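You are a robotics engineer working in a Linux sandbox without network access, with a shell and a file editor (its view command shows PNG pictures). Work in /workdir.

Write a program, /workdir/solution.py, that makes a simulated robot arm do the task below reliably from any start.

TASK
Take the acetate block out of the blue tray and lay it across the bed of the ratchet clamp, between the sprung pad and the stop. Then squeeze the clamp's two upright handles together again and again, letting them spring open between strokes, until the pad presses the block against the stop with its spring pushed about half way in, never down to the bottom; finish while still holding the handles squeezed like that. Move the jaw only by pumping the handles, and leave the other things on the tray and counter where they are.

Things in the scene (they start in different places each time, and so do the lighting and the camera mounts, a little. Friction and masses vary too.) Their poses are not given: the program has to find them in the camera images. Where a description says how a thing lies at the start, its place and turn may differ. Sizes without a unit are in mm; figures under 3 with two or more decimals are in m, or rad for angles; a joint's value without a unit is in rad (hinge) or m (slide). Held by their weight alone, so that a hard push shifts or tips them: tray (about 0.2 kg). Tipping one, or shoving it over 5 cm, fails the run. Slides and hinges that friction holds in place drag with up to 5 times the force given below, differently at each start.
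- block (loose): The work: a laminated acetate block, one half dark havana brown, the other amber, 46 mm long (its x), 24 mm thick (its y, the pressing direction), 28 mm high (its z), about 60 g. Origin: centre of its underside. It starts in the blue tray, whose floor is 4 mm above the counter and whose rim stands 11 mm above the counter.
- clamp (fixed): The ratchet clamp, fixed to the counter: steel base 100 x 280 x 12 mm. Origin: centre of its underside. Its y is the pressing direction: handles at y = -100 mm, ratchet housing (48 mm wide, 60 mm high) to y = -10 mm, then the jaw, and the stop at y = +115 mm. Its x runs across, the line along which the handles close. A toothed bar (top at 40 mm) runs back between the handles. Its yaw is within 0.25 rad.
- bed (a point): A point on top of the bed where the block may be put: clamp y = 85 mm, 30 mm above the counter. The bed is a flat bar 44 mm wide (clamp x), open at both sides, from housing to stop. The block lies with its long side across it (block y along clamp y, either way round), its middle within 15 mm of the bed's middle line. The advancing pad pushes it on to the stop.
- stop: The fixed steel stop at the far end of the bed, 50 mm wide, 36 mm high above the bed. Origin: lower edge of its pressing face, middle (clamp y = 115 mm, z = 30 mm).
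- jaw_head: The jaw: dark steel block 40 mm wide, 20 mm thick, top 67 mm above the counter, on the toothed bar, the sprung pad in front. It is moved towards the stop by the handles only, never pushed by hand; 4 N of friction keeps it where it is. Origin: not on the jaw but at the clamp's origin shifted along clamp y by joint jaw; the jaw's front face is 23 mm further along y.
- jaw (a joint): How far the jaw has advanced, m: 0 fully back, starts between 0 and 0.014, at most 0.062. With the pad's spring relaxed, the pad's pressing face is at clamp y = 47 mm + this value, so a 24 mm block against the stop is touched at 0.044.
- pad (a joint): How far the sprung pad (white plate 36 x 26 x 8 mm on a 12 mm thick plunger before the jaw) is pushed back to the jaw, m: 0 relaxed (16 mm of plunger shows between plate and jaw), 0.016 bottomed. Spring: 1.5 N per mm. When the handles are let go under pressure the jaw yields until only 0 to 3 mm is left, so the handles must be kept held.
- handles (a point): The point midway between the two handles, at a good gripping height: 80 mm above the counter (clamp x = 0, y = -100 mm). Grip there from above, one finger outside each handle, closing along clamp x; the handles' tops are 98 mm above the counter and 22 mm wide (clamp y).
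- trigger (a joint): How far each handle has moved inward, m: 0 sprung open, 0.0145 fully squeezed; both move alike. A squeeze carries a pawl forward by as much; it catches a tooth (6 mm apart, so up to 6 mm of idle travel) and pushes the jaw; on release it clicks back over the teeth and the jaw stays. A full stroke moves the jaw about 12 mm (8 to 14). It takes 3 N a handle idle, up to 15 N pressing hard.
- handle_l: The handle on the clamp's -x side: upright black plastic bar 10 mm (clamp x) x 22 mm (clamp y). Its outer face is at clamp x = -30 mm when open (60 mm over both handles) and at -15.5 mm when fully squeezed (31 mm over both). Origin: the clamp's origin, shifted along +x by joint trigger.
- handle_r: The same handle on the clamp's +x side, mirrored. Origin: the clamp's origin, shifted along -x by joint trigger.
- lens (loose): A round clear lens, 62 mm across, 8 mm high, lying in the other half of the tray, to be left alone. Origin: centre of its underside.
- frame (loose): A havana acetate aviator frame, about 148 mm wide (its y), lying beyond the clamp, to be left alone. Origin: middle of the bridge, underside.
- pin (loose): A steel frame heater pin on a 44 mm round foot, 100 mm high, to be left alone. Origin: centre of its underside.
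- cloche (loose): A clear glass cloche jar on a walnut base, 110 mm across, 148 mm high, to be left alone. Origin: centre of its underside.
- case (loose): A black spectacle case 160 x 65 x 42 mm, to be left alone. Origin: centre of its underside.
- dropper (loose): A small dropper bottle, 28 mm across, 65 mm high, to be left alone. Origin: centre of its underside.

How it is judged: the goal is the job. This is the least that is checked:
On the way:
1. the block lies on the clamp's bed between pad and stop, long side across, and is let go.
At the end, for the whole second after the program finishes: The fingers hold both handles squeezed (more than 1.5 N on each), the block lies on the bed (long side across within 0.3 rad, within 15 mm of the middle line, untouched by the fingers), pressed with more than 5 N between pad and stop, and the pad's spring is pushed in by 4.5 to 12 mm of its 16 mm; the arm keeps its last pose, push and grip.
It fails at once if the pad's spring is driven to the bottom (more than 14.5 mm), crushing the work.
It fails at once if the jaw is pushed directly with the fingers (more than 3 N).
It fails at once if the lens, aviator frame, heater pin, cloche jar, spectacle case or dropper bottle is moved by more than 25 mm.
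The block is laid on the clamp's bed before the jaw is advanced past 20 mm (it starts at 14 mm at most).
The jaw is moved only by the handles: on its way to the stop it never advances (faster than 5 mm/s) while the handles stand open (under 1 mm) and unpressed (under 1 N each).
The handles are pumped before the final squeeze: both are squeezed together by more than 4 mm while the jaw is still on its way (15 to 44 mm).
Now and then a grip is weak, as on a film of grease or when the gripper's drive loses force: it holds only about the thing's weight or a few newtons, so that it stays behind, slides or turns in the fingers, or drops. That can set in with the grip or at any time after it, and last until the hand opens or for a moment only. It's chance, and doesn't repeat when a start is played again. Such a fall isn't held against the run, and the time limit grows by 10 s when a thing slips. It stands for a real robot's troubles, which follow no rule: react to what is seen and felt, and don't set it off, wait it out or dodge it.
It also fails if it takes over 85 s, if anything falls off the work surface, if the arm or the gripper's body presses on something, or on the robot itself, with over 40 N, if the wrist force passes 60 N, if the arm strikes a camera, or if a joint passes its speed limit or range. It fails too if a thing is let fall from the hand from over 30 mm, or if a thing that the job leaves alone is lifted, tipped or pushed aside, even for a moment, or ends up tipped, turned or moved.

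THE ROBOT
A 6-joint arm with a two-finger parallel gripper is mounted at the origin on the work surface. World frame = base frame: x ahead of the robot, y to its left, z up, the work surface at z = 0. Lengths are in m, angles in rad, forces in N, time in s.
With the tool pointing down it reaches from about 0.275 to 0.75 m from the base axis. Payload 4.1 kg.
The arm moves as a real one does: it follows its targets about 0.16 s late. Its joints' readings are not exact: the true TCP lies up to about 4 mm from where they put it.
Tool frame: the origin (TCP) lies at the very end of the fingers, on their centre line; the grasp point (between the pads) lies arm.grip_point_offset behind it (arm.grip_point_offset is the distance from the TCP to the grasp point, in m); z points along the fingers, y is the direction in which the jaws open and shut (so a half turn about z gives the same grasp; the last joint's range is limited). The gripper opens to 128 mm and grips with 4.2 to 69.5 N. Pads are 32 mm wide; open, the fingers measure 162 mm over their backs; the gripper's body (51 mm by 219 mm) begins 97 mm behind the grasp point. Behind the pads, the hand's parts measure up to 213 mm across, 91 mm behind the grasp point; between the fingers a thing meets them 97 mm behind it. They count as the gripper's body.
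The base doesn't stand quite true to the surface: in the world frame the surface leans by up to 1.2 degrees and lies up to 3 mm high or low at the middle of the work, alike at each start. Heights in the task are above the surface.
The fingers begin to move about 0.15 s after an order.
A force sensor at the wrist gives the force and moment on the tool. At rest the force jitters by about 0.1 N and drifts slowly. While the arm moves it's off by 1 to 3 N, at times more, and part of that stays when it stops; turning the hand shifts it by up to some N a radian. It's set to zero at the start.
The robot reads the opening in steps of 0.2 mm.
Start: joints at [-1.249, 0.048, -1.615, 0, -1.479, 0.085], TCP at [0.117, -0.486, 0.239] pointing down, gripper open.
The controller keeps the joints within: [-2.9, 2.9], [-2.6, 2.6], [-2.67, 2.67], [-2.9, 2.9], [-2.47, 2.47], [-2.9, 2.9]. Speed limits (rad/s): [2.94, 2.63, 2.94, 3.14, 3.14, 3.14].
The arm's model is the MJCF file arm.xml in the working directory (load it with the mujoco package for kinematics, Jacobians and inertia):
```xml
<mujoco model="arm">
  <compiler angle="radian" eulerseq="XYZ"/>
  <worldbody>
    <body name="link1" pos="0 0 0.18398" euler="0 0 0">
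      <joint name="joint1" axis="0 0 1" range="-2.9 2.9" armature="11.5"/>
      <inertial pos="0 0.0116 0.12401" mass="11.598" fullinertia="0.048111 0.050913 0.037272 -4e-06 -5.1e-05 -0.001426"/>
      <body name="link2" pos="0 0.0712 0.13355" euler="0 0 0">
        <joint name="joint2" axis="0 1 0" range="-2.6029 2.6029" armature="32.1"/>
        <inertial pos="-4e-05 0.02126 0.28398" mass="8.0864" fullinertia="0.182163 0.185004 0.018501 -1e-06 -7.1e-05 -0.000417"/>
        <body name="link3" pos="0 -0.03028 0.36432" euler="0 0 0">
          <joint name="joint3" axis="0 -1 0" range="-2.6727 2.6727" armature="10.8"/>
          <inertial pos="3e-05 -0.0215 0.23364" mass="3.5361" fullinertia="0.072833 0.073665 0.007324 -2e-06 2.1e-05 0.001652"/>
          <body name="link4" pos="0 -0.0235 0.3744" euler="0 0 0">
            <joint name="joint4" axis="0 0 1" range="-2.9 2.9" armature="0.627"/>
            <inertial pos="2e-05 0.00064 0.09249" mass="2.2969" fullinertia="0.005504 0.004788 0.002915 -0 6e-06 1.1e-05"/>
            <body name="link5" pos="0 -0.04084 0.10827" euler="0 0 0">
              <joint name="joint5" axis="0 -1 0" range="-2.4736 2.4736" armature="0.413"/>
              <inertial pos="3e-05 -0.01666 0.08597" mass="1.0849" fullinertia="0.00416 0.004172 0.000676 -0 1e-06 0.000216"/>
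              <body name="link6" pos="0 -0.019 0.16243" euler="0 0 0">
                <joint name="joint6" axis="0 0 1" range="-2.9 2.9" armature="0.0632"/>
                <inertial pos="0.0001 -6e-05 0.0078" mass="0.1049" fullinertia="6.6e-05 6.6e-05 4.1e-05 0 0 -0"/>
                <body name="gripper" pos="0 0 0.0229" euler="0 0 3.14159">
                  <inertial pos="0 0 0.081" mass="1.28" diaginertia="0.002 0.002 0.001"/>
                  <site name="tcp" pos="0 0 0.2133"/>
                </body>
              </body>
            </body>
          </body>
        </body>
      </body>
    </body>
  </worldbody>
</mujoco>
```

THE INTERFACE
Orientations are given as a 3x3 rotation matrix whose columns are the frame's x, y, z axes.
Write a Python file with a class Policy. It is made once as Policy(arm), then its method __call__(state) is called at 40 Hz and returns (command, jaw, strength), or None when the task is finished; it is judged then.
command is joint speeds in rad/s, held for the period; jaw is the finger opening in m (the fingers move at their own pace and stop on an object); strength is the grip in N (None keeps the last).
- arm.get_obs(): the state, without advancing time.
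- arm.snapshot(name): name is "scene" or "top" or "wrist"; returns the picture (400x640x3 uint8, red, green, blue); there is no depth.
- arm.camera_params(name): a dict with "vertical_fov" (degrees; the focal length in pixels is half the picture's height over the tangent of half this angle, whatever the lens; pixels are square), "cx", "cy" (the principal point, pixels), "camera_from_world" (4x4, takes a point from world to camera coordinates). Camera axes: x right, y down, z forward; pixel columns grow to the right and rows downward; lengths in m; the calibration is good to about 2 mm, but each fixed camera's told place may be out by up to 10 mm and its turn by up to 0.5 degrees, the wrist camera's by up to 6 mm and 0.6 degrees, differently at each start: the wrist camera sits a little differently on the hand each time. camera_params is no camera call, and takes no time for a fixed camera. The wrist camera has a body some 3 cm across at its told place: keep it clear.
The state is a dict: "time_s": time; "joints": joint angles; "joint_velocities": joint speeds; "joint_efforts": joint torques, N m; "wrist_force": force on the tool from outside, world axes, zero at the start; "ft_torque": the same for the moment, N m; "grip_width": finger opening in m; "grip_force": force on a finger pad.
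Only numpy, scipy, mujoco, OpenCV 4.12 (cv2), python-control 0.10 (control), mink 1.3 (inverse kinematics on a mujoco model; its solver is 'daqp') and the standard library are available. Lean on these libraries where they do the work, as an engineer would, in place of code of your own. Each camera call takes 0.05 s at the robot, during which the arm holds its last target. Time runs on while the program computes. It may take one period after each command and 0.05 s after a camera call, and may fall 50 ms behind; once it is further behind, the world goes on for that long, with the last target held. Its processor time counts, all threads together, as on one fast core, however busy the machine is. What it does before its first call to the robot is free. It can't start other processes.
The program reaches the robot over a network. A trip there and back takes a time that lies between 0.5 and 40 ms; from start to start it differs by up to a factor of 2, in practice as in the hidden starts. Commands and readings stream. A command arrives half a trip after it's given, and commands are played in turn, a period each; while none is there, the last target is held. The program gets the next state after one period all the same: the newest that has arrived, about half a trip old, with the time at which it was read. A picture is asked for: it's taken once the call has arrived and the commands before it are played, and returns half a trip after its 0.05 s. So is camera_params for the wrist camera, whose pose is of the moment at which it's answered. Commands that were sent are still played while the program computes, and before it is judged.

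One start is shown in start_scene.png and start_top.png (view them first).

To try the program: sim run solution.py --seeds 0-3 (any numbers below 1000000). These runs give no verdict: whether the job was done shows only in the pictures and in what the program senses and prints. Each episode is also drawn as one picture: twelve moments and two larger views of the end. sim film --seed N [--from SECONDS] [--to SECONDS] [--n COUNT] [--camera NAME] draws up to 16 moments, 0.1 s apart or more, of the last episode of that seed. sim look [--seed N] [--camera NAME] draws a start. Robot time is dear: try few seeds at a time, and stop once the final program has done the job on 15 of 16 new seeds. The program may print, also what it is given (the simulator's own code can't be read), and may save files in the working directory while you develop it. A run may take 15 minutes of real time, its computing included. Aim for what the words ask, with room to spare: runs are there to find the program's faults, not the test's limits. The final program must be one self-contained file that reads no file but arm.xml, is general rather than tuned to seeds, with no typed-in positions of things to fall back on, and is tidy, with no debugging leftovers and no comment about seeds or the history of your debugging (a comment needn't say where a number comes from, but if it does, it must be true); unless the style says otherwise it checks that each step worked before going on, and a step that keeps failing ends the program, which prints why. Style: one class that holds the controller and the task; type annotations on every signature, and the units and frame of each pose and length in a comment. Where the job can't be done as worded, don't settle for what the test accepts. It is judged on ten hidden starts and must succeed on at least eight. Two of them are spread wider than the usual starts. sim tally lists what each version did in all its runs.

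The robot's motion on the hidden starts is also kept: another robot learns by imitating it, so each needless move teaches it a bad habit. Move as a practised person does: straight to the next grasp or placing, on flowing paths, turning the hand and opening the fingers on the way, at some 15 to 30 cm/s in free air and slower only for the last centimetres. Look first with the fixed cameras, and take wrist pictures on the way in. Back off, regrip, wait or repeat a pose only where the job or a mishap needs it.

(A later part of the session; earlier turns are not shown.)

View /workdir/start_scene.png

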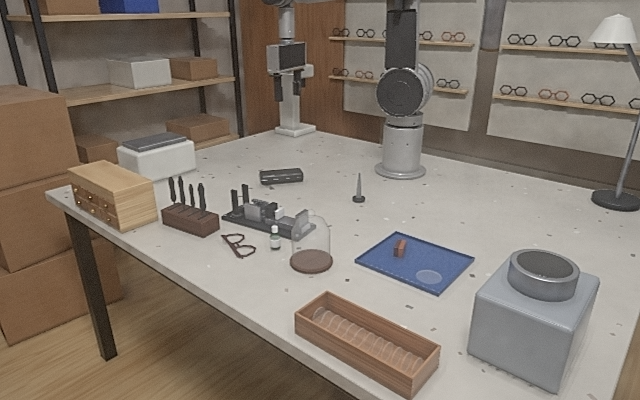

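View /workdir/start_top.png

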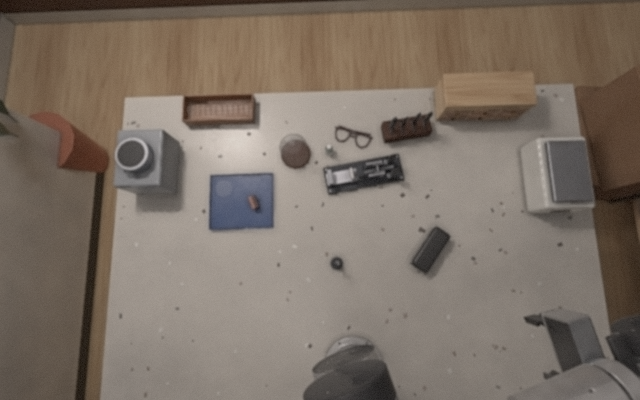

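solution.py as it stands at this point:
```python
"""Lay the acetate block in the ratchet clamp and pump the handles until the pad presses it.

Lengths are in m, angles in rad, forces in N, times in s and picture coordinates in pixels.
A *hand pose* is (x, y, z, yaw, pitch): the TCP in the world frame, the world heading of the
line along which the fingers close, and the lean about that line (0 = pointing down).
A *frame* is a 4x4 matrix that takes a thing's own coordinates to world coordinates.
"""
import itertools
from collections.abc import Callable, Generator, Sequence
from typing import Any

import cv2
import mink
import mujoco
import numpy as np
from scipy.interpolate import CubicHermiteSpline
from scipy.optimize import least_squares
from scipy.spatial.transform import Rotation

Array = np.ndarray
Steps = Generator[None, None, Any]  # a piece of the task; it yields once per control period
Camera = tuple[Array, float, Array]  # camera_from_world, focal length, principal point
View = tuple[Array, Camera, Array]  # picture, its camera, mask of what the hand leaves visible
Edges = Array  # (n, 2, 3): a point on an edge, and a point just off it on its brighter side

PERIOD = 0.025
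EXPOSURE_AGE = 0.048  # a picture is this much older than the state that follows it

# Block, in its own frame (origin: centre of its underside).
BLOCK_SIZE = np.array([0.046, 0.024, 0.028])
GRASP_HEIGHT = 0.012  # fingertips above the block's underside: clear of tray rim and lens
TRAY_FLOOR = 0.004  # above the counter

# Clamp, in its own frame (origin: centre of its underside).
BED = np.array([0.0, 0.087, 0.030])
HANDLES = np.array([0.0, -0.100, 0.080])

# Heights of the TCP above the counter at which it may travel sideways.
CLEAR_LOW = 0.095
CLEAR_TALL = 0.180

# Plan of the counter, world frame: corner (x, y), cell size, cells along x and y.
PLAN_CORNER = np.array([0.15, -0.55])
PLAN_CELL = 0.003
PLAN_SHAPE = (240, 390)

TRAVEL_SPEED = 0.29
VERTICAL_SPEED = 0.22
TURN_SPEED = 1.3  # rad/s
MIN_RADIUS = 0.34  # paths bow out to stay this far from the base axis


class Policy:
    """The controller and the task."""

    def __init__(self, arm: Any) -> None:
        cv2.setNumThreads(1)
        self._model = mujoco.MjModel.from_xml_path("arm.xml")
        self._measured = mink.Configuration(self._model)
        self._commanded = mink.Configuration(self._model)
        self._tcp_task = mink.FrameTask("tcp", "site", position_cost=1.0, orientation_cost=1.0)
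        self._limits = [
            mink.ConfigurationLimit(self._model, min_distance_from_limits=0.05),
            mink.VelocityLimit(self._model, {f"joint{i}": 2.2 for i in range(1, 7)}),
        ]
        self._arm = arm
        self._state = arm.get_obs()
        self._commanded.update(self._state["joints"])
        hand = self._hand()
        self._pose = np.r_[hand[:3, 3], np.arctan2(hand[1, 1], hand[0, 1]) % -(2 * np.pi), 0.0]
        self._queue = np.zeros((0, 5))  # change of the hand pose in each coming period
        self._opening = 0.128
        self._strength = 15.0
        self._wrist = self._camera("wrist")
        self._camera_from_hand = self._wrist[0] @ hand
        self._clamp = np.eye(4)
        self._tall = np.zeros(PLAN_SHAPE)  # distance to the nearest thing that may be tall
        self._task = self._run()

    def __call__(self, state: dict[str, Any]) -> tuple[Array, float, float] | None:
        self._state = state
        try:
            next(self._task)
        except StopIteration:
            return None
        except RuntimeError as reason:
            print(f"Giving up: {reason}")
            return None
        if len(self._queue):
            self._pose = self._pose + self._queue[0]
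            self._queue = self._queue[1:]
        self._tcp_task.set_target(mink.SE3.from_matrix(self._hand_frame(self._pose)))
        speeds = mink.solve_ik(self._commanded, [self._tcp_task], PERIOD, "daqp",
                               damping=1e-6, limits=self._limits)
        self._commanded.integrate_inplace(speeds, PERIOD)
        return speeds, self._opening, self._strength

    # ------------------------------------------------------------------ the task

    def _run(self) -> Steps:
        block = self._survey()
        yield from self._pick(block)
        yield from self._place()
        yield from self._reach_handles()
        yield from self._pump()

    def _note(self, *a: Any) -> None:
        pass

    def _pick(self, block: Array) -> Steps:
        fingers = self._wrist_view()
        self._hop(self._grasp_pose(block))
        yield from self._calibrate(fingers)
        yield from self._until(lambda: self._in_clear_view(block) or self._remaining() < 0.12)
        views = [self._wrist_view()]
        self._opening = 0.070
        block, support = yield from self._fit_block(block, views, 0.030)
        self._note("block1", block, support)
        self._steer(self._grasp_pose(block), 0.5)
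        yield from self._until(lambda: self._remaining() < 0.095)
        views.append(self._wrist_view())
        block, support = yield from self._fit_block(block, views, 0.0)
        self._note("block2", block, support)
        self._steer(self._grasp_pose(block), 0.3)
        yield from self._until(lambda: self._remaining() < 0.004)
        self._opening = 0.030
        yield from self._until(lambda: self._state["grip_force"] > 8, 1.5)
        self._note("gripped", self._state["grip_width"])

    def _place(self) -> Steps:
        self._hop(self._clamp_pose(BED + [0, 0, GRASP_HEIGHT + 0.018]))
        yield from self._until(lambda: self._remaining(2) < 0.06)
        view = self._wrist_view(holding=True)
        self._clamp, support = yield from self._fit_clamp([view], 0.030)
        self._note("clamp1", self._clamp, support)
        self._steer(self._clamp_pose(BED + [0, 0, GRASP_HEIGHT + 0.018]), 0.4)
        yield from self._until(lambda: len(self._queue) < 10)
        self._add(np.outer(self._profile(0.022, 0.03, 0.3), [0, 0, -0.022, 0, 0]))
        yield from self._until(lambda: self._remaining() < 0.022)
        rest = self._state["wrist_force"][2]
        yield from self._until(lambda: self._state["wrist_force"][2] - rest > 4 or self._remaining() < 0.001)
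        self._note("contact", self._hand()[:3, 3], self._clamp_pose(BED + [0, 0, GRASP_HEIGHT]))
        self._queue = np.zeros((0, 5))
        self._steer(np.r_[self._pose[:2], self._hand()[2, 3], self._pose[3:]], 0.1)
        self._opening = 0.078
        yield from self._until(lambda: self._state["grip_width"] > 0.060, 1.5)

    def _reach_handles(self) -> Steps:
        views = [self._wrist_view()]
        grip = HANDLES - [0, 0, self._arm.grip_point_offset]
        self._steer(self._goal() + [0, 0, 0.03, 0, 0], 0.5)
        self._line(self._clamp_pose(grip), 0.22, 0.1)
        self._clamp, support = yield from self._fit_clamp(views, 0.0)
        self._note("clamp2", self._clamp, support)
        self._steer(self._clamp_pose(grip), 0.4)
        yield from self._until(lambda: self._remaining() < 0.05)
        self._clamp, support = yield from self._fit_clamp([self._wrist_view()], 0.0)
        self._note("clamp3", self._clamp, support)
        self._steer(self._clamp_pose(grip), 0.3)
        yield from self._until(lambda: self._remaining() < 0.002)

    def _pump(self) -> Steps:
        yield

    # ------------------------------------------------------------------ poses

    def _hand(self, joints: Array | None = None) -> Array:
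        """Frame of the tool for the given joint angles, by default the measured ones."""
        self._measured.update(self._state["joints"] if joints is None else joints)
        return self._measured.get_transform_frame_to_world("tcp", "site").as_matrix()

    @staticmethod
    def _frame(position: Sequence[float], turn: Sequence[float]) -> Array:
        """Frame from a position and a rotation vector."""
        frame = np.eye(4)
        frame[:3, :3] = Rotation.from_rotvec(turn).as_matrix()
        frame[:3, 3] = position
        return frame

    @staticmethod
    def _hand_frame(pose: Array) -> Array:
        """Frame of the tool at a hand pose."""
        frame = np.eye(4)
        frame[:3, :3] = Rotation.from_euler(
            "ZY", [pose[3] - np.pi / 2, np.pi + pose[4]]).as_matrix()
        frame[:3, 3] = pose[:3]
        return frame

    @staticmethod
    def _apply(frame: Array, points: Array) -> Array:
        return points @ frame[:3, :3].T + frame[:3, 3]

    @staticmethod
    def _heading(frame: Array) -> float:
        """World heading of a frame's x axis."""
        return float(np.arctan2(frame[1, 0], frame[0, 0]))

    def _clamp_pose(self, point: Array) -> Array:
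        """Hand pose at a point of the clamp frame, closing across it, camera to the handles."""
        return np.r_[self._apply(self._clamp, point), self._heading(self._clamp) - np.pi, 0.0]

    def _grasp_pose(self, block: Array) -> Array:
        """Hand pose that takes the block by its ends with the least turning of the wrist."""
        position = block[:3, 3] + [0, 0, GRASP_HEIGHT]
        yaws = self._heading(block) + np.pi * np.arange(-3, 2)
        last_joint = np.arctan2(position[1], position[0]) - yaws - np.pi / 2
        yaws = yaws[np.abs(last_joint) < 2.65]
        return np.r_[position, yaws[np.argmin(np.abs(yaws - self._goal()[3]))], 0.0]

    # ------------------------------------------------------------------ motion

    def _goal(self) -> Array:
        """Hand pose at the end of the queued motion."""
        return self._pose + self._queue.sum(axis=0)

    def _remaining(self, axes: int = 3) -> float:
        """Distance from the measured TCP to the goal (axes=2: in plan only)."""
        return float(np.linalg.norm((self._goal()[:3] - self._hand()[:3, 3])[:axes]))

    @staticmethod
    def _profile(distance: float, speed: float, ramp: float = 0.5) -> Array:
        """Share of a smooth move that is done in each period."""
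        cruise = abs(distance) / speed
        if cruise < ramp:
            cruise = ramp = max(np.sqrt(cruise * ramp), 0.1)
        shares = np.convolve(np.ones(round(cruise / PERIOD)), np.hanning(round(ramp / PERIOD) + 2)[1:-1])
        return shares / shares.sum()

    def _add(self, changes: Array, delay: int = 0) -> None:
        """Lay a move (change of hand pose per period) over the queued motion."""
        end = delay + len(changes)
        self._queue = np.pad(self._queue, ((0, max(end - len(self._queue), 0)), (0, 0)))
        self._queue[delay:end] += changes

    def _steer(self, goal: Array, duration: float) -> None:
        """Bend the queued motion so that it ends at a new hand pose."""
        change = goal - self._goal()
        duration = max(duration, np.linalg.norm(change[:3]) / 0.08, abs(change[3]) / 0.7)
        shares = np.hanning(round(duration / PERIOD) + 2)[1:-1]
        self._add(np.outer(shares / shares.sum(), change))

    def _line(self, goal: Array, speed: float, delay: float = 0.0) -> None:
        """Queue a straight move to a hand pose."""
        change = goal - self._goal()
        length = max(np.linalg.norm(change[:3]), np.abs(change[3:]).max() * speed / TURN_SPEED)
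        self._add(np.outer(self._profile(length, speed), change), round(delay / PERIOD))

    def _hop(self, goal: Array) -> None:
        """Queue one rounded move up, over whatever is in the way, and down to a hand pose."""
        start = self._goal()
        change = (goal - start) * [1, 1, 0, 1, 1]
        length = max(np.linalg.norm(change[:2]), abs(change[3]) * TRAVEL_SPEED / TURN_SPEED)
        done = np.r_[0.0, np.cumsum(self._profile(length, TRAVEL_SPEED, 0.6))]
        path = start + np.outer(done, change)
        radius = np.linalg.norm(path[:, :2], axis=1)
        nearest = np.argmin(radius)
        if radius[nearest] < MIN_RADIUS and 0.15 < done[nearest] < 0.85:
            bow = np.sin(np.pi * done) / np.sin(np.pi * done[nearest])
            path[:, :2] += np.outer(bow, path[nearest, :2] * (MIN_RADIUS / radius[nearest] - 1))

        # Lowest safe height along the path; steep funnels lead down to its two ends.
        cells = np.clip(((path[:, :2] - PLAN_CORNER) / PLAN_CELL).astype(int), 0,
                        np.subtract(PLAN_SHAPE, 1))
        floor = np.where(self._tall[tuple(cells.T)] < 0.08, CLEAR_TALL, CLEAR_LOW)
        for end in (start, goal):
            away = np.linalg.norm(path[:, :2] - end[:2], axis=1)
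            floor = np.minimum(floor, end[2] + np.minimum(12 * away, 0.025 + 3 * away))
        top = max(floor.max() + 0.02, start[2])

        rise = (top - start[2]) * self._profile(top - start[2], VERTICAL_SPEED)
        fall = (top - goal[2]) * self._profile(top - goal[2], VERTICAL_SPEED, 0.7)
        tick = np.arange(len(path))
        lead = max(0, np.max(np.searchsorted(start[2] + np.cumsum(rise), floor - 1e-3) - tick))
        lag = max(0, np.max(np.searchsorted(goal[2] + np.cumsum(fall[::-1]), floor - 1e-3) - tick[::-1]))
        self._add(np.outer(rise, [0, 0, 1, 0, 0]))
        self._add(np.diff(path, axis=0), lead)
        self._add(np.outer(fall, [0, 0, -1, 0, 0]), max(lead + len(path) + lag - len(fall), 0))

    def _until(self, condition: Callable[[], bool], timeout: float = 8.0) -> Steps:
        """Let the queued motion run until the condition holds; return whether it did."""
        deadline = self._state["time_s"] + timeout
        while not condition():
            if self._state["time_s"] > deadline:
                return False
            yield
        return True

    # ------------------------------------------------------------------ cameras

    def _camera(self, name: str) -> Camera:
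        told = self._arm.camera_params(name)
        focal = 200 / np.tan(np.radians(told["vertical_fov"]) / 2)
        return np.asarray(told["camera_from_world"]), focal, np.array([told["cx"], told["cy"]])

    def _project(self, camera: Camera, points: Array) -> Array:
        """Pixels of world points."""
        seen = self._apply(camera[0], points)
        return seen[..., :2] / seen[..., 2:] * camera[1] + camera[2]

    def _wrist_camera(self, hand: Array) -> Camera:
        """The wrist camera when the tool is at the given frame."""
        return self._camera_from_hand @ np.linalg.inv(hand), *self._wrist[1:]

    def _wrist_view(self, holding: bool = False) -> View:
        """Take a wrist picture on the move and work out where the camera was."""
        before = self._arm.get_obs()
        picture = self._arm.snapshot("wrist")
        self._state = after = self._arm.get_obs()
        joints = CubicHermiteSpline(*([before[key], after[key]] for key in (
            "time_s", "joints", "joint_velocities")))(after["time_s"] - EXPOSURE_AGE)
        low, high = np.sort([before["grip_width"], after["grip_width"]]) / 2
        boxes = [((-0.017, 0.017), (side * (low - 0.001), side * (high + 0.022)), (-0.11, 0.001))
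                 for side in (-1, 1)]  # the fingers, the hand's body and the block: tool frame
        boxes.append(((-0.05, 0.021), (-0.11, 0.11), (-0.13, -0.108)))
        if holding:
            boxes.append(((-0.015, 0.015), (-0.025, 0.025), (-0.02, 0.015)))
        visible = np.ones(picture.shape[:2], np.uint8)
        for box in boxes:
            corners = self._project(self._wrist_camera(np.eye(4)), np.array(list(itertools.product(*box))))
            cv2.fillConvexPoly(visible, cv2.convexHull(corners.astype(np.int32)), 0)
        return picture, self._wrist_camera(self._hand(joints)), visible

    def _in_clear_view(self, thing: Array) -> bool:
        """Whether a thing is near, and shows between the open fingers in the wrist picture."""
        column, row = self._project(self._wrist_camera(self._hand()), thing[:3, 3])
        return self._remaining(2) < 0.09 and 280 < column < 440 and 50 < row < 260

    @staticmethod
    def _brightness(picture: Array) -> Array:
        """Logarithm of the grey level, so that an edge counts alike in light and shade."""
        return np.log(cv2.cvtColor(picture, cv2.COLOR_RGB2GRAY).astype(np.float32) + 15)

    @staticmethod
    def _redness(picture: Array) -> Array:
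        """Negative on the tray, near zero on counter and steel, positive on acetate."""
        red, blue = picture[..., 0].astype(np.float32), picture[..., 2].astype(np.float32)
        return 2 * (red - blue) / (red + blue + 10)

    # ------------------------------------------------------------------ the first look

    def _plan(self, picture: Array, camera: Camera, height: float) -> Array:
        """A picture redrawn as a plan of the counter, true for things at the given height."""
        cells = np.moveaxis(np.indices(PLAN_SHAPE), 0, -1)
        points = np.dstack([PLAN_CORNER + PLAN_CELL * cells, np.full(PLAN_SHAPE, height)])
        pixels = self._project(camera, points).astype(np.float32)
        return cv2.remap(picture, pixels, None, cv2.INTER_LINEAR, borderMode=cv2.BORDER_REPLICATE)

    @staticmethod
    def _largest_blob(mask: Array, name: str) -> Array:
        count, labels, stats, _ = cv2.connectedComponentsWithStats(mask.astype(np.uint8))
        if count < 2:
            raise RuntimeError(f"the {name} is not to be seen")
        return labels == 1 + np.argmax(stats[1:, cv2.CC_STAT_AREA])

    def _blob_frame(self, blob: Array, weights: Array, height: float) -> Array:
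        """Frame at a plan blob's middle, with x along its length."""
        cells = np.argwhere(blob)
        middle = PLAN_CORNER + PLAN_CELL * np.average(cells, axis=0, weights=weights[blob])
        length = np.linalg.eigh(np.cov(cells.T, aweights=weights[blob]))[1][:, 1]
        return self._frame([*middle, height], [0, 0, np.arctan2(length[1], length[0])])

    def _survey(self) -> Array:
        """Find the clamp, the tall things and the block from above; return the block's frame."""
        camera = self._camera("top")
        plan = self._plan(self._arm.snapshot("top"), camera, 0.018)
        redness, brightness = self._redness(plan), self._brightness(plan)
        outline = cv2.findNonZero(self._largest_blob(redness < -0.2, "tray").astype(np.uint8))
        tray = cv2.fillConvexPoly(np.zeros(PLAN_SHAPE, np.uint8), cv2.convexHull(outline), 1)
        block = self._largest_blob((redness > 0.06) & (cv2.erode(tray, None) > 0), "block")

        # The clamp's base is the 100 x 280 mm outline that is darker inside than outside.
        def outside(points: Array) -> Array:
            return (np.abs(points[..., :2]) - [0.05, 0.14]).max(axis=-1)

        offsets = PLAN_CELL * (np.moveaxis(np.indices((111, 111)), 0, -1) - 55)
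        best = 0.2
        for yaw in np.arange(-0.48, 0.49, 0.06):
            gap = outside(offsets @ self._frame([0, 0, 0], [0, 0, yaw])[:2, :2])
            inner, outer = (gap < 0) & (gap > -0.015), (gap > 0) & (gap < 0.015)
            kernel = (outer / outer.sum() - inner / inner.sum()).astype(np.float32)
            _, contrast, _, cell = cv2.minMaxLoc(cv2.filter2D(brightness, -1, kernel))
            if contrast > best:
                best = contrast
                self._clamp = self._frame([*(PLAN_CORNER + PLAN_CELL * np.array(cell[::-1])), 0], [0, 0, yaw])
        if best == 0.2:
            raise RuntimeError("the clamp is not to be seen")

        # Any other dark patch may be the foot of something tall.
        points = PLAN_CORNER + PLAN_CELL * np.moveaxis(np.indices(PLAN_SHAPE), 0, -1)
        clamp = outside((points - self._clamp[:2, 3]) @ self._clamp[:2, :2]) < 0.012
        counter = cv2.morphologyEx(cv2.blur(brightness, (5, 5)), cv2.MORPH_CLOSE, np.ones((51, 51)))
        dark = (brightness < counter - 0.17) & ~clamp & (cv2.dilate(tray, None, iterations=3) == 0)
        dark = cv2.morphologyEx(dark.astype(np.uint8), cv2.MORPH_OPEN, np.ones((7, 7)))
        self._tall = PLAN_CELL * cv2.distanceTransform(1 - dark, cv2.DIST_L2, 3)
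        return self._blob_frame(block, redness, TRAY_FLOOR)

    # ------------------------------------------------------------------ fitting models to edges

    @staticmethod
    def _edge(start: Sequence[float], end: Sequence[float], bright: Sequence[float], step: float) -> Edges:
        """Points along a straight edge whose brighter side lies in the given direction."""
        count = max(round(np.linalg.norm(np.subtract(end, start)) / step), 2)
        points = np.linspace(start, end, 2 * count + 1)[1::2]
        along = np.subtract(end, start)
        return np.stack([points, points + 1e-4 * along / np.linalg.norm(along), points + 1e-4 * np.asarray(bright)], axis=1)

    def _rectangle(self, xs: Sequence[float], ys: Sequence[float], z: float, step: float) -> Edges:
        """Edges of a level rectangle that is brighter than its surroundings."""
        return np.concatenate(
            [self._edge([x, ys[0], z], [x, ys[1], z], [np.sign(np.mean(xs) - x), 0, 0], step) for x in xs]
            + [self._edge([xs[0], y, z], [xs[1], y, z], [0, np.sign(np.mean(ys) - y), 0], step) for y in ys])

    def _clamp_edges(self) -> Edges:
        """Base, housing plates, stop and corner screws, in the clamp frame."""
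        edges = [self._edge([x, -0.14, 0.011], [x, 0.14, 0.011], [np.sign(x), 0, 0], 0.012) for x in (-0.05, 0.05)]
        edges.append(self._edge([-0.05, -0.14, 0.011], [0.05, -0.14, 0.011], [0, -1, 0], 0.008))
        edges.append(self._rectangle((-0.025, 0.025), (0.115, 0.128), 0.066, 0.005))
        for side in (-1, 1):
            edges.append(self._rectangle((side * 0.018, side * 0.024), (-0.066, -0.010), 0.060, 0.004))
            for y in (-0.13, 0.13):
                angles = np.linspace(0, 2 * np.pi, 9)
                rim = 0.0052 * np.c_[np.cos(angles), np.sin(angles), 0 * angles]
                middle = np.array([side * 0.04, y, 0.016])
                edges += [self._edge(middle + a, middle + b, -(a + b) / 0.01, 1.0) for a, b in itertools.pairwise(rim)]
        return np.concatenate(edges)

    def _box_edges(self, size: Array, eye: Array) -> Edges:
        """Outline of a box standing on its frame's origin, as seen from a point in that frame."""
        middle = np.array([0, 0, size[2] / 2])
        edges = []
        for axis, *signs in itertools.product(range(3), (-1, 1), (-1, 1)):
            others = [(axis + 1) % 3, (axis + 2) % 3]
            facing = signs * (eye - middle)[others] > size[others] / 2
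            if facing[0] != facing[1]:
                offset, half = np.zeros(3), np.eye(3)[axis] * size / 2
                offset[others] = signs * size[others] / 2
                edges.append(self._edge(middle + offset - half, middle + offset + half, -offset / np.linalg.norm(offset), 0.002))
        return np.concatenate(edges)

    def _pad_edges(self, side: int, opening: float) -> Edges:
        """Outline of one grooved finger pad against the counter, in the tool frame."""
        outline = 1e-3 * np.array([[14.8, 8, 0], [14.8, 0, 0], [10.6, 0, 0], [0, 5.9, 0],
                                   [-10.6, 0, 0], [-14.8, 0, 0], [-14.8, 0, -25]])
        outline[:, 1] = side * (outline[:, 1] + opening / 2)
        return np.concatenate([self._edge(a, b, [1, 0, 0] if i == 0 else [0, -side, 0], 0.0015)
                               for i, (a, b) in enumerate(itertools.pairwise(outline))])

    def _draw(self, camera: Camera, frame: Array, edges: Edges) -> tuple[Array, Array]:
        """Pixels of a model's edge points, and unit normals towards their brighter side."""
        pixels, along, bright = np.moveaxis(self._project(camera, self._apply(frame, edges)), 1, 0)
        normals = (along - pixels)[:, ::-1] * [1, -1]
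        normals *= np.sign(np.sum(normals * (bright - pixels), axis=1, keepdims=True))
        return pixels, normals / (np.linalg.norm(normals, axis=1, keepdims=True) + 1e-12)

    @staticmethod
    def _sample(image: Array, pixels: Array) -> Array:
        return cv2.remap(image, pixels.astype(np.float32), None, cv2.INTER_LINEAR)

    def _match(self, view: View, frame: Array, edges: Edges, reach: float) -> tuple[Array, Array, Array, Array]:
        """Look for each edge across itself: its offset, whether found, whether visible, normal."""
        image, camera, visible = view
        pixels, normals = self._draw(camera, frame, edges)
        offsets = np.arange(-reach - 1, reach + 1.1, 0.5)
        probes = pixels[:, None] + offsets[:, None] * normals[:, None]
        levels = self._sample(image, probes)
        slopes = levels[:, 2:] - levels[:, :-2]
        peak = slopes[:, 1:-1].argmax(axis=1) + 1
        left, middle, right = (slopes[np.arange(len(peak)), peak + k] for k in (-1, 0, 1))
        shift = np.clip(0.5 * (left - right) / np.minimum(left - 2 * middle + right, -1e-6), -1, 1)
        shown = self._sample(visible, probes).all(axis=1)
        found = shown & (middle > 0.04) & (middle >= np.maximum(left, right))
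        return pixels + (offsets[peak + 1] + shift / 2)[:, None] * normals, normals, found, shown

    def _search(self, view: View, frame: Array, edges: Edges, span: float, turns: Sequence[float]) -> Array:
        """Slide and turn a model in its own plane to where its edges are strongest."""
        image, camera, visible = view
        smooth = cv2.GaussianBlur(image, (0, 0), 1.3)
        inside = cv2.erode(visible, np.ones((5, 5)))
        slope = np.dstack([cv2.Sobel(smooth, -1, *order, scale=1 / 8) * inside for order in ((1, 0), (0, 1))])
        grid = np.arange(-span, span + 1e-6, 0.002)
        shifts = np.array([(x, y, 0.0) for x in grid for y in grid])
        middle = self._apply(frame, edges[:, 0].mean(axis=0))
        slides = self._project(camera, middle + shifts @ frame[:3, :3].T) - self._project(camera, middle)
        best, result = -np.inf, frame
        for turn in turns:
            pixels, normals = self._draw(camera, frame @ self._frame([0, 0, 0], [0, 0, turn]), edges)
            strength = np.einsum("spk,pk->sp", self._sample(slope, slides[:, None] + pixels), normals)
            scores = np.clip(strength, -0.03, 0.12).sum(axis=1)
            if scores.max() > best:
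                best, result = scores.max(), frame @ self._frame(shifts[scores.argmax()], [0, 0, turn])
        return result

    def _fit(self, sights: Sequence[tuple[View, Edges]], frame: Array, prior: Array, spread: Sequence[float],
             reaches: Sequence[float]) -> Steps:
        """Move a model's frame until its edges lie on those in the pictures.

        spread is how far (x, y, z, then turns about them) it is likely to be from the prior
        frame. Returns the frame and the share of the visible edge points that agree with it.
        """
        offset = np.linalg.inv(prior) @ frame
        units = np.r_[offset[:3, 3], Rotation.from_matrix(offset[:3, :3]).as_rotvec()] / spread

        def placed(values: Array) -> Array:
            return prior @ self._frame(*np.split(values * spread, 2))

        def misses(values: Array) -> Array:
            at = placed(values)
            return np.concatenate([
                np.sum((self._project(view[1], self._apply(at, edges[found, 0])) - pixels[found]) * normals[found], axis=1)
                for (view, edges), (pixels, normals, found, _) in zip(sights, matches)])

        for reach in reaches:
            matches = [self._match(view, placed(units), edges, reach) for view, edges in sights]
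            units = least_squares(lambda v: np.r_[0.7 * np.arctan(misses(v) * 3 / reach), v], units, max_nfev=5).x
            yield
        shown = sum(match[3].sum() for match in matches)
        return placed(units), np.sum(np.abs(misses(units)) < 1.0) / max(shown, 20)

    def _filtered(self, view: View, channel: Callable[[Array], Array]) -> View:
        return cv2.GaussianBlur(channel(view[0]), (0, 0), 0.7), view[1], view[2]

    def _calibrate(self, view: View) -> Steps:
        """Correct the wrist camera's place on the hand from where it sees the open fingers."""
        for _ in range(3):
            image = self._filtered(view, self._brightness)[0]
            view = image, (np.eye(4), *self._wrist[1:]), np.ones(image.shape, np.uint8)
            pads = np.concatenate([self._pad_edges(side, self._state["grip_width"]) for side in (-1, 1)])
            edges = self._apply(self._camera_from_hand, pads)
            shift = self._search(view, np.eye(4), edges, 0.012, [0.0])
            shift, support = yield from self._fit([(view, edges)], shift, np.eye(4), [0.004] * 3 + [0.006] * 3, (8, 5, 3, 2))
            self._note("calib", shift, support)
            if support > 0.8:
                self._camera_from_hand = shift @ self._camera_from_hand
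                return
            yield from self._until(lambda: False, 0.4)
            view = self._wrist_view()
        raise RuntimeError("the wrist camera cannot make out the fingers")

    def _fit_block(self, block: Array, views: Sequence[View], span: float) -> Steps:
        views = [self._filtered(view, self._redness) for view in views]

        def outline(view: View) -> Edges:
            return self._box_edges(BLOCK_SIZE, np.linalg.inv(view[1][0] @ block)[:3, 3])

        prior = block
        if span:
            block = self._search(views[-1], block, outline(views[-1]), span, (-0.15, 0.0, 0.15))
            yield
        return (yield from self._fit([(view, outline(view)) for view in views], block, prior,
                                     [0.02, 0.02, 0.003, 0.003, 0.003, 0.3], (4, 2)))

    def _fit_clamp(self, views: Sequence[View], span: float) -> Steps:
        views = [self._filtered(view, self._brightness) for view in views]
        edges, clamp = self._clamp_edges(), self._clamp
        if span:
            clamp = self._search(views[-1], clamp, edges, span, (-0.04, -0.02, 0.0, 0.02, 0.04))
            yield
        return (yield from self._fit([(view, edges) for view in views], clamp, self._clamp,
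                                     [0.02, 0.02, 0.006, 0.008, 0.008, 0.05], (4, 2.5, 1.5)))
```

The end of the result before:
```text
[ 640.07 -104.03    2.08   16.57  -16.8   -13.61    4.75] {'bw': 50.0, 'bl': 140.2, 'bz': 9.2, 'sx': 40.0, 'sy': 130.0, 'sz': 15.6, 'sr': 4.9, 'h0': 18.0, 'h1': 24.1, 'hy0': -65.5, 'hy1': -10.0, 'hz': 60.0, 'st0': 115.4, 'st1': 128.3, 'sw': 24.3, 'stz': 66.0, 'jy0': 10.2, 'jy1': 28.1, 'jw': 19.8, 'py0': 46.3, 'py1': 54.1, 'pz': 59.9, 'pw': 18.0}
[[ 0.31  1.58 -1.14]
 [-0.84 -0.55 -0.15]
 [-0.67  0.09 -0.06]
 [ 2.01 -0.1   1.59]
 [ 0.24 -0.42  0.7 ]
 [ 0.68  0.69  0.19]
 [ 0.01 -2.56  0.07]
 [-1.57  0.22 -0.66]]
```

```bash
cd /workdir; cat > dev/edit1.py <<'E'
s=open('solution.py').read()
a=s.index("    # ------------------------------------------------------------------ the task"); b=s.index("    # ------------------------------------------------------------------ poses")
s=s[:a]+'''    # ------------------------------------------------------------------ the task

    def _note(self, *a: Any) -> None:
        pass

    def _run(self) -> Steps:
        block, size = self._survey(), FLAT
        fingers = self._wrist_view()
        self._hop(self._grasp_pose(block, size) + HOVER * UP)
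        yield from self._calibrate(fingers)
        for attempt in range(6):
            depth = yield from self._pick(block, size, attempt == 0)
            if depth is not None and (yield from self._place(depth)):
                break
            block, size = yield from self._find_block()
            if size is not FLAT:
                yield from self._roll(block, size)
                block, size = yield from self._find_block()
            if size is FLAT and self._on_bed(block):
                self._opening = STRADDLE
                self._hop(self._handles_pose())
                break
            self._hop(self._grasp_pose(block, size) + HOVER * UP)
        else:
            raise RuntimeError("the block could not be brought on to the bed")
        if not (yield from self._until(lambda: self._remaining() < 0.003)):
            raise RuntimeError("the hand did not reach the handles")
        yield from self._pump()

    def _pick(self, block: Array, size: Array, from_survey: bool) -> Steps:
        """Finish the approach under way and grip the block by its ends.

        Returns the height of the fingertips above the block's underside, or None on a miss.
        """
        self._opening = size[0] + 0.024
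        yield from self._until(lambda: self._in_clear_view(block, size))
        views = [self._wrist_view()]
        seen, support = yield from self._fit_block(block, size, views, 0.030)
        self._note("block1", seen, support)
        if support < 0.4:
            return None
        if from_survey:  # the top camera misplaces block and clamp much alike
            self._clamp[:2, 3] += seen[:2, 3] - block[:2, 3]
        self._steer(self._grasp_pose(seen, size) + HOVER * UP, 0.4)
        self._lower(HOVER, 0.08, 0.55)
        yield from self._until(lambda: self._remaining() < 0.06)
        views.append(self._wrist_view())
        block, support = yield from self._fit_block(seen, size, views, 0.0)
        self._note("block2", block, support)
        self._steer(self._grasp_pose(block, size), 0.3)
        if not (yield from self._grip(size)):
            return None
        return self._hand()[2, 3] - block[2, 3]

    def _grip(self, size: Array) -> Steps:
        """Close on the block at the end of the queued motion; return whether it is held."""
        yield from self._until_touch(0.003, 10.0)
        self._opening, self._strength = size[0] - 0.016, BLOCK_GRIP
        firm = yield from self._until(lambda: self._state["grip_force"] > 0.7 * BLOCK_GRIP, 0.8)
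        self._note("gripped", firm, self._state["grip_width"], self._state["grip_force"])
        return firm and abs(self._state["grip_width"] - size[0]) < 0.005

    def _place(self, depth: float) -> Steps:
        """Carry the block to the bed, let go, and set off for the handles if it lies well."""
        def lost() -> bool:
            return self._state["grip_width"] < FLAT[0] - 0.008

        def above_bed() -> Array:
            return self._clamp_pose(BED + [0, 0, depth]) + 0.05 * UP

        self._hop(above_bed(), 0.045)
        yield from self._until(lambda: lost() or self._remaining(2) < 0.05)
        for _ in range(3):
            if lost():
                return False
            views = [self._wrist_view(holding=True)]
            clamp, support = yield from self._fit_clamp(views, 0.020)
            self._note("clamp1", clamp, support)
            if support > 0.5:
                break
        else:
            raise RuntimeError("the wrist camera cannot make out the clamp")
        self._clamp = clamp
        self._steer(above_bed(), 0.4)
        self._lower(0.045, 0.09, 0.5)
        self._lower(0.013, 0.016, 0.35)
        touched = yield from self._until_touch(0.001, 4.0, lost)
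        self._note("contact", touched, self._hand()[:3, 3], above_bed() - 0.05 * UP)
        if lost():
            return False
        yield from self._release(STRADDLE)

        views.append(self._wrist_view())
        self._line(self._goal() + 0.025 * UP, 0.1)
        expected = self._clamp @ self._frame(BED, [0, 0, 0])
        block, support = yield from self._fit_block(expected, FLAT, views[1:], 0.012)
        self._note("onbed", np.linalg.inv(self._clamp) @ block, support, self._lamination(views[1], block, FLAT))
        if support < 0.4 or self._lamination(views[1], block, FLAT) < TWO_TONE or not self._on_bed(block):
            return False
        self._line(self._handles_pose(), 0.22)
        self._clamp, support = yield from self._fit_clamp(views, 0.0)
        self._note("clamp2", self._clamp, support)
        self._steer(self._handles_pose(), 0.4)
        return True

    def _release(self, opening: float) -> Steps:
        held = self._state["grip_width"]
        self._opening = opening
        if not (yield from self._until(lambda: self._state["grip_width"] > held + 0.012, 1.5)):
            raise RuntimeError("the fingers do not open")

    def _on_bed(self, block: Array) -> bool:
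        """Whether a block's frame lies across the bed, between the pad and the stop."""
        local = np.linalg.inv(self._clamp) @ block
        return bool(np.all(np.abs(local[:3, 3] - BED) < [0.008, 0.019, 0.008]) and abs(local[1, 0]) < 0.25)

    def _find_block(self) -> Steps:
        """After a miss or a fall, look about for the block; return its frame and how it lies."""
        spot = self._hand()[:2, 3] + 0.1 * self._queue[:1, :2].sum(axis=0) / PERIOD
        self._note("lost", spot, self._hand()[:3, 3])
        self._brake()
        self._opening = STRADDLE
        yield from self._until(lambda: len(self._queue) == 0 and self._state["grip_width"] > 0.06, 1.5)
        yaw = self._goal()[3]
        ahead = self._hand_frame(self._goal())[:2, 0]
        for shift, height in ((0.0, CLEAR_LOW), (-0.04, CLEAR_TALL), (-0.16, CLEAR_TALL), (0.12, CLEAR_TALL)):
            place = spot + shift * ahead
            self._hop(np.r_[place, max(height, self._pose[2], self._floor(place)), yaw, 0.0])
            yield from self._until(lambda: self._remaining() < 0.006)
            found = yield from self._recognise_block(self._wrist_view())
            if found:
                return found
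        raise RuntimeError("the block is nowhere to be seen")

    def _roll(self, block: Array, size: Array) -> Steps:
        """Tip a block that fell on its side or end a quarter turn, and leave it lying flat."""
        pose = self._grasp_pose(block, size)
        pose[2] = block[2, 3] + size[2] / 2 + 0.003
        self._opening = size[0] + 0.024
        self._hop(pose + [0, 0, HOVER, 0, -ROLL_LEAN])
        self._lower(HOVER, 0.06, 0.4)
        if (yield from self._grip(size)):
            self._line(self._goal() + 0.02 * UP, 0.1)
            self._line(self._goal() + [0, 0, 0, 0, 2 * ROLL_LEAN], 0.15, 0.3)
            self._lower(0.035, 0.025, 0.2)
            yield from self._until_touch(0.001, 4.0)
            yield from self._release(size[0] + 0.024)

    def _pump(self) -> Steps:
        """Pump the handles until the pad's spring is half in, and keep them held there."""
        drag, pressed = None, 0.0
        for _ in range(20):
            drag, pressed = yield from self._squeeze(drag, SQUEEZE_RATE / (2 if pressed > 0.002 else 1))
            self._note("stroke", drag, pressed, self._state["grip_width"], self._state["grip_force"])
            if pressed > PAD_ENOUGH and (yield from self._hold()):
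                return
            self._opening = HANDLES_OPEN + 0.004
            if not (yield from self._until(lambda: self._state["grip_width"] > HANDLES_OPEN - 0.006, 1.5)):
                raise RuntimeError("the fingers do not open")
        raise RuntimeError("pumping does not bring the pad to press on the block")

    def _squeeze(self, drag: float | None, rate: float) -> Steps:
        """Make one stroke, ending it early if the pad's spring comes half way in.

        drag is the force on a finger that moves the jaw freely, None before it has been felt;
        whatever a finger feels beyond it is the pad's spring. The grip is limited to match, so
        the spring cannot be bottomed. Returns drag and how far the spring is pushed in.
        """
        self._strength = 18.0 if drag is None else (
            drag + HANDLE_RATE * (HANDLES_OPEN - HANDLES_SHUT) + PAD_RATE * (PAD_TARGET + 0.001))
        self._opening = HANDLES_OPEN + 0.002
        widths, loads, patience = [], [], 0.6
        touch, end = 0.0, HANDLES_SHUT - 0.002  # openings: where the pad touches, where to stop
        while patience > 0:
            self._opening = min(self._opening, max(self._opening - rate * PERIOD, end))
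            yield
            width, force = self._state["grip_width"], self._state["grip_force"]
            if width > HANDLES_OPEN and force == 0:
                self._tare, widths = self._state["wrist_force"], []
            widths.append(width)
            self._centre()
            if width > min(widths) + 0.002 and min(widths) < HANDLES_OPEN - 0.008:
                return drag, 0.0  # the grip gave way
            steady = len(widths) > 3 and 0.6 < (widths[-4] - width) / (3 * PERIOD * rate) < 1.4
            if steady and HANDLES_SHUT + 0.001 < width < HANDLES_OPEN - 0.003:
                load = force - HANDLE_RATE * (HANDLES_OPEN - width)
                loads.append((width, load))
                if drag is not None and load > drag + PAD_RATE * 0.001:
                    touch = max(touch, width + 2 * (load - drag) / PAD_RATE)
                    end = max(end, touch - 2 * PAD_TARGET - 0.0004)
            if width < max(end + 0.001, HANDLES_SHUT + 0.0005):
                break
            if self._opening <= end:
                patience -= PERIOD
        pushing = [load for at, load in loads if at < HANDLES_SHUT + 0.007]
        if drag is None and len(pushing) > 2:
            drag = float(np.median(pushing))
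        return drag, max(touch - width, 0.0) / 2

    def _side_force(self) -> float:
        """Force on the hand along the closing line: one finger pressing more than the other."""
        return float((self._state["wrist_force"] - self._tare) @ self._hand_frame(self._pose)[:3, 1])

    def _centre(self) -> None:
        """Give way a little to the side force, so that both fingers bear on their handles."""
        if self._state["grip_force"] > 1.0:
            speed = np.clip(1.5e-4 * self._side_force(), -0.003, 0.003)
            self._pose[:3] += speed * PERIOD * self._hand_frame(self._pose)[:3, 1]

    def _hold(self) -> Steps:
        """Keep the handles where they are; return whether both stay firmly held."""
        width = self._state["grip_width"]
        self._opening = max(self._opening, width - 0.001)
        for _ in range(12):
            self._centre()
            yield
        weaker = self._state["grip_force"] - abs(self._side_force()) / 2
        self._note("hold", width, self._state["grip_width"], self._state["grip_force"], self._side_force())
        return abs(self._state["grip_width"] - width) < 0.002 and weaker > 4.0

'''+s[b:]
def rep(a,b,n=1):
    global s
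    assert s.count(a)>=1,a
    s=s.replace(a,b)
rep('''BLOCK_SIZE = np.array([0.046, 0.024, 0.028])
''','''# Its size along the line it is gripped on (x), across that, and upwards, for each way it may lie.
FLAT = np.array([0.046, 0.024, 0.028])
ON_SIDE = np.array([0.046, 0.028, 0.024])
ON_END = np.array([0.024, 0.028, 0.046])
TWO_TONE = 0.2  # least contrast between the amber and the havana half
BLOCK_GRIP = 15.0
HOVER = 0.035  # an approach is corrected from the wrist picture above this height over the grasp
ROLL_LEAN = 0.62  # the hand leans this far either way to tip the block over
''')
rep('''HANDLES = np.array([0.0, -0.100, 0.080])
''','''HANDLES = np.array([0.0, -0.100, 0.080])
STRADDLE = 0.078  # opening at which the fingers pass either side of jaw, housing and handles
HANDLES_OPEN = 0.060  # over both handles
HANDLES_SHUT = 0.031
HANDLE_RATE = 40.0  # N on a finger per m of opening closed, from the handles' return spring
PAD_RATE = 750.0  # N on a finger per m that the pad's spring is pushed in
PAD_TARGET = 0.008
PAD_ENOUGH = 0.0068
SQUEEZE_RATE = 0.048  # m/s of opening
''')
rep("TRAVEL_SPEED = 0.29\nVERTICAL_SPEED = 0.22","UP = np.array([0.0, 0.0, 1.0, 0.0, 0.0])  # as a change of hand pose\nTRAVEL_SPEED = 0.27\nVERTICAL_SPEED = 0.19")
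rep("        self._task = self._run()","        self._tray = np.zeros(PLAN_SHAPE, np.uint8)\n        self._tare = np.zeros(3)  # wrist force with the handles let go, world axes\n        self._task = self._run()")
rep('''    def _grasp_pose(self, block: Array) -> Array:''','''    def _handles_pose(self) -> Array:
        return self._clamp_pose(HANDLES - [0, 0, self._arm.grip_point_offset])

    def _grasp_pose(self, block: Array, size: Array) -> Array:''')
rep('''    def _hop(self, goal: Array) -> None:
        """Queue one rounded move up, over whatever is in the way, and down to a hand pose."""
''','''    def _lower(self, depth: float, speed: float, overlap: float) -> None:
        """Queue a descent that sets in a given time before the queued motion ends."""
        self._add(np.outer(self._profile(depth, speed, overlap), -depth * UP),
                  max(len(self._queue) - round(overlap / PERIOD), 0))

    def _brake(self) -> None:
        """Drop the queued motion and come smoothly to rest."""
        self._queue = np.outer(np.hanning(21)[10:], self._queue[:1].sum(axis=0))

    def _floor(self, places: Array) -> Array:
        """Lowest height at which the TCP may travel sideways at world (x, y) places."""
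        return np.where(self._tall[self._cells(places)] < 0.08, CLEAR_TALL, CLEAR_LOW)

    def _hop(self, goal: Array, last_fall: float = 0.0) -> None:
        """Queue one rounded move up, over whatever is in the way, and down to a hand pose."""
''')
rep('''        cells = np.clip(((path[:, :2] - PLAN_CORNER) / PLAN_CELL).astype(int), 0,
                        np.subtract(PLAN_SHAPE, 1))
        floor = np.where(self._tall[tuple(cells.T)] < 0.08, CLEAR_TALL, CLEAR_LOW)
''','''        floor = self._floor(path[:, :2])
''')
rep("top = max(floor.max() + 0.02, start[2])","top = max(floor.max() + min(0.02, length / 5), start[2], goal[2] + last_fall)")
rep("length = max(np.linalg.norm(change[:2]), abs(change[3]) *","length = max(np.linalg.norm(change[:2]), np.abs(change[3:]).max() *")
rep("np.outer(rise, [0, 0, 1, 0, 0])","np.outer(rise, UP)"); rep("np.outer(fall, [0, 0, -1, 0, 0])","np.outer(fall, -UP)")
rep('''    # ------------------------------------------------------------------ cameras
''','''    def _until_touch(self, within: float, force: float, abort: Callable[[], bool] = bool) -> Steps:
        """Run a descent to within a distance of its goal, or stop it where the hand is pushed up."""
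        recent = [self._state["wrist_force"][2]]

        def touching() -> bool:
            return self._state["wrist_force"][2] - np.median(recent[-20:]) > force

        def over() -> bool:
            recent.append(self._state["wrist_force"][2])
            return touching() or abort() or self._remaining() < within

        yield from self._until(over, len(self._queue) * PERIOD + 0.6)
        if touching():
            self._queue = self._queue[:0]
            self._steer(np.r_[self._pose[:2], self._hand()[2, 3], self._pose[3:]], 0.05)
        return touching()

    # ------------------------------------------------------------------ cameras
''')
a=s.index("    def _in_clear_view"); b=s.index("    @staticmethod\n    def _brightness")
s=s[:a]+'''    def _in_clear_view(self, block: Array, size: Array) -> bool:
        """Whether the block is near, and shows above or between the fingers in the wrist picture."""
        hand = self._hand()
        corners = np.array(list(itertools.product((-0.5, 0.5), (-0.5, 0.5), (0, 1)))) * size
        columns, rows = self._project(self._wrist_camera(hand), self._apply(block, corners)).T
        above = (rows > 30) & (rows < 195) & (columns > 100) & (columns < 540)
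        between = (rows > 30) & (rows < 275) & (columns > 305) & (columns < 420)
        return self._remaining(2) < (0.10 if np.all(above | between) else 0.02)

'''+s[b:]
rep('''    @staticmethod
    def _largest_blob''','''    @staticmethod
    def _cells(places: Array) -> tuple[Array, ...]:
        """Index into the plan for world (x, y) places."""
        cells = ((places - PLAN_CORNER) / PLAN_CELL).round().astype(int)
        return tuple(np.clip(cells, 0, np.subtract(PLAN_SHAPE, 1)).T)

    @staticmethod
    def _largest_blob''')
rep("        block = self._largest_blob((redness","        self._tray = tray\n        block = self._largest_blob((redness")
rep("[x, -0.14, 0.011], [x, 0.14, 0.011]","[x, -0.14, 0.009], [x, 0.14, 0.009]")
rep("[-0.05, -0.14, 0.011], [0.05, -0.14, 0.011]","[-0.05, -0.14, 0.009], [0.05, -0.14, 0.009]")
rep("(-0.025, 0.025), (0.115, 0.128)","(-0.0245, 0.0245), (0.1153, 0.1283)")
rep("            for y in (-0.13, 0.13):","            edges.append(self._edge([side * 0.034, 0.14, 0.010], [side * 0.05, 0.14, 0.010], [0, 1, 0], 0.003))\n            for y in (-0.13, 0.13):")
rep("turns: Sequence[float]) -> Array:","turns: Sequence[float]) -> Steps:")
rep("""[0, 0, turn])
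        return result""","""[0, 0, turn])
            yield
        return result""")
rep("shift = self._search(","shift = yield from self._search(")
rep('''            units = least_squares(lambda v: np.r_[0.7 * np.arctan(misses(v) * 3 / reach), v], units, max_nfev=5).x
''','''            units = units + least_squares(lambda step: np.r_[
                0.7 * np.arctan(misses(units + step) * 3 / reach), units + step], np.zeros(6), max_nfev=6).x
''')
a=s.index("    def _fit_block")
s=s[:a]+'''    def _fit_block(self, block: Array, size: Array, views: Sequence[View], span: float) -> Steps:
        """Refine the block's frame, after a search of +-span; return it and its support."""
        views = [self._filtered(view, self._redness) for view in views]

        def outline(view: View) -> Edges:
            return self._box_edges(size, np.linalg.inv(view[1][0] @ block)[:3, 3])

        prior = block
        if span:
            block = yield from self._search(views[-1], block, outline(views[-1]), span, (-0.15, 0.0, 0.15))
        return (yield from self._fit([(view, outline(view)) for view in views], block, prior,
                                     [0.02, 0.02, 0.003, 0.003, 0.003, 0.3], (4, 2.5)))

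    def _fit_clamp(self, views: Sequence[View], span: float) -> Steps:
        """Refine the clamp's frame, after a search of +-span; return it and its support."""
        views = [self._filtered(view, self._brightness) for view in views]
        edges, clamp = self._clamp_edges(), self._clamp
        if span:
            clamp = yield from self._search(views[-1], clamp, edges, span, (-0.04, 0.0, 0.04))
        return (yield from self._fit([(view, edges) for view in views], clamp, self._clamp,
                                     [0.02, 0.02, 0.006, 0.008, 0.008, 0.05], (4, 2.5, 1.5)))

    def _lamination(self, view: View, block: Array, size: Array) -> float:
        """Contrast between the two halves of the block's top, split along its 24 mm side."""
        axis = int(np.argmin(size[:2]))
        spots = np.array(list(itertools.product((-0.3, -0.2, 0.2, 0.3), np.linspace(-0.3, 0.3, 5))))
        points = np.c_[(spots[:, ::-1] if axis else spots) * size[:2], np.full(len(spots), size[2])]
        pixels = self._project(view[1], self._apply(block, points)).reshape(2, -1, 2)
        halves = [np.median(self._sample(channel(view[0]), pixels), axis=1)
                  for channel in (self._brightness, self._redness)]
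        return float(abs(np.diff(np.mean(halves, axis=0))[0]))

    def _ground(self, place: Array) -> float:
        """World height of whatever a thing at a world (x, y) place rests on."""
        x, y = np.abs((place - self._clamp[:2, 3]) @ self._clamp[:2, :2])
        if x < 0.05 and y < 0.14:
            return self._clamp[2, 3] + (BED[2] if x < 0.022 else 0.012)
        return TRAY_FLOOR * self._tray[self._cells(place)]

    def _recognise_block(self, view: View) -> Steps:
        """Find the block anywhere in a wrist picture; return its frame and size as it lies."""
        redness = self._plan(self._redness(view[0]), view[1], 0.02)
        shown = self._plan(cv2.copyMakeBorder(view[2][1:-1, 1:-1], 1, 1, 1, 1, cv2.BORDER_CONSTANT), view[1], 0.02) > 0
        neutral = np.median(redness[shown & (redness > -0.1)])
        red = cv2.morphologyEx((shown & (redness > neutral + 0.1)).astype(np.uint8), cv2.MORPH_OPEN, np.ones((5, 5)))
        count, labels = cv2.connectedComponents(red)
        best, result = 0.5, None
        for label in range(1, count):
            blob = labels == label
            if not 0.0004 < blob.sum() * PLAN_CELL ** 2 < 0.003:
                continue
            for size in (FLAT, ON_SIDE, ON_END):
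                block = self._blob_frame(blob, np.ones(PLAN_SHAPE), 0.0)
                block[2, 3] = self._ground(block[:2, 3])
                turns = np.arange(-1.5, 1.6, 0.2) if size is ON_END else np.arange(-0.4, 0.5, 0.2)
                image = self._filtered(view, self._redness)
                outline = self._box_edges(size, np.linalg.inv(view[1][0] @ block)[:3, 3])
                block = yield from self._search(image, block, outline, 0.012, turns)
                block[2, 3] = self._ground(block[:2, 3])
                block, support = yield from self._fit_block(block, size, [view], 0.004)
                two_tone = self._lamination(view, block, size) > TWO_TONE
                self._note("hyp", size, block, support, self._lamination(view, block, size))
                if support > best and two_tone != (size is ON_SIDE):
                    best, result = support, (block, size)
        return result
'''
open('solution.py','w').write(s)
E
python dev/edit1.py; cat solution.py dev/logger.py > dev/run.py; sim run dev/run.py --seeds 0-2
```

```text
seed 0: ran (18.85 s)
  peaks (forces smoothed over 0.04 s; joint_speed as a share of its limit): {'wrist_N': 11.82, 'joint_speed': 0.3}
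  printed:
    0.26 calib [ 1.6  4.3 -0.9 -4.1 -4.1 -5.9] 1.0
    4.10 block1 [ 623.9  362.1   -0.6    0.2   -0.3 1873.6] 0.7959
    4.61 block2 [ 624.1  361.1    4.3    0.8    0.3 1861.3] 0.5714
    5.51 gripped True 0.046 15.0061
    7.72 clamp1 [ 640.  -105.5    0.7  -12.3  -12.     1.6] 0.9394
    8.72 contact True [ 0.6391 -0.018   0.0471] [ 0.6393 -0.018   0.0423 -3.1399  0.    ]
    9.19 onbed [ 0.7 89.6 31.1 -0.2  0.1  5.8] 0.602 0.2396
    9.27 clamp2 [ 640.8 -105.7    2.   -18.4  -10.4    8.4] 0.7485
    11.37 stroke 8.7694 0.0 0.0309 11.2903
    12.54 stroke 8.7694 0.0 0.0309 10.8816
    13.72 stroke 8.7694 0.0 0.0309 10.6673
    14.89 stroke 8.7694 0.0 0.0309 10.426
    16.07 stroke 8.7694 0.0 0.0309 10.8312
    17.24 stroke 8.7694 0.0075 0.0314 14.4171
    17.54 hold 0.0314 0.0307 15.5141 3.0347
    data/r4_6356.pkl
seed 1: ran (20.84 s)
  peaks (forces smoothed over 0.04 s; joint_speed as a share of its limit): {'wrist_N': 12.08, 'joint_speed': 0.33}
  printed:
    0.24 calib [-4.4  3.3 -0.8 -3.7 -2.1 -3.1] 0.9886
    3.80 block1 [ 476.1  349.6    1.4    0.     0.  2571. ] 0.9714
    4.33 block2 [ 476.6  349.5   -4.7   -1.1    0.8 2571.1] 0.6488
    5.21 gripped True 0.046 15.0099
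    7.89 clamp1 [686.2 -40.6   2.3  -5.7 -14.2 -61.8] 0.9661
    9.54 contact True [0.6913 0.0465 0.0416] [ 0.691   0.0465  0.0448 -3.2034  0.    ]
    10.01 onbed [ 0.7 87.4 29.3 -0.  -0.1 11.8] 0.4409 0.3948
    10.08 clamp2 [686.4 -40.5   2.7  -3.8 -15.8 -60.6] 0.954
    12.18 stroke 8.7599 0.0 0.0309 11.9264
    13.36 stroke 8.7599 0.0 0.0309 11.095
    14.53 stroke 8.7599 0.0 0.0309 10.7868
    15.71 stroke 8.7599 0.0 0.0309 10.4034
    16.88 stroke 8.7599 0.0 0.0309 10.2747
    18.06 stroke 8.7599 0.0 0.0309 10.8604
    19.23 stroke 8.7599 0.0075 0.0314 14.3925
    19.53 hold 0.0314 0.0307 15.6609 5.0229
    data/r6_6357.pkl
seed 2: ran (19.19 s)
  peaks (forces smoothed over 0.04 s; joint_speed as a share of its limit): {'wrist_N': 18.56, 'joint_speed': 0.27}
  printed:
    0.25 calib [ 0.7  4.7  1.2 -3.5  0.3  4.2] 1.0
    3.93 block1 [ 604.2  215.3   -2.9    0.3   -1.2 2916.4] 0.7041
    4.19 block2 [ 603.9  215.6   -5.     0.3   -2.2 2928.5] 0.7347
    5.22 gripped True 0.046 15.009
    7.35 clamp1 [ 463.  -206.7   -0.9   -2.8   -3.3 -197.4] 0.7234
    9.07 contact True [ 0.48   -0.1213  0.0341] [ 0.48   -0.1212  0.0411 -3.339   0.    ]
    9.53 onbed [ 0.3 85.8 30.1 -0.   0.3  0.6] 0.6471 0.2641
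    9.61 clamp2 [ 463.3 -206.7   -0.1   -6.1   -8.8 -196.8] 0.6987
    11.71 stroke 8.7684 0.0 0.0309 12.1911
    12.88 stroke 8.7684 0.0 0.0309 11.5756
    14.06 stroke 8.7684 0.0 0.0309 10.958
    15.23 stroke 8.7684 0.0 0.0309 10.6079
    16.41 stroke 8.7684 0.0 0.0309 10.8317
    17.58 stroke 8.7684 0.0075 0.0314 14.3786
    17.88 hold 0.0314 0.0307 15.1983 -4.6295
    data/r5_6358.pkl
seed 0 drawn, picture: /workdir/pics/film_6_0.png
seed 1 drawn, picture: /workdir/pics/film_6_1.png
seed 2 drawn, picture: /workdir/pics/film_6_2.png
3 run
```

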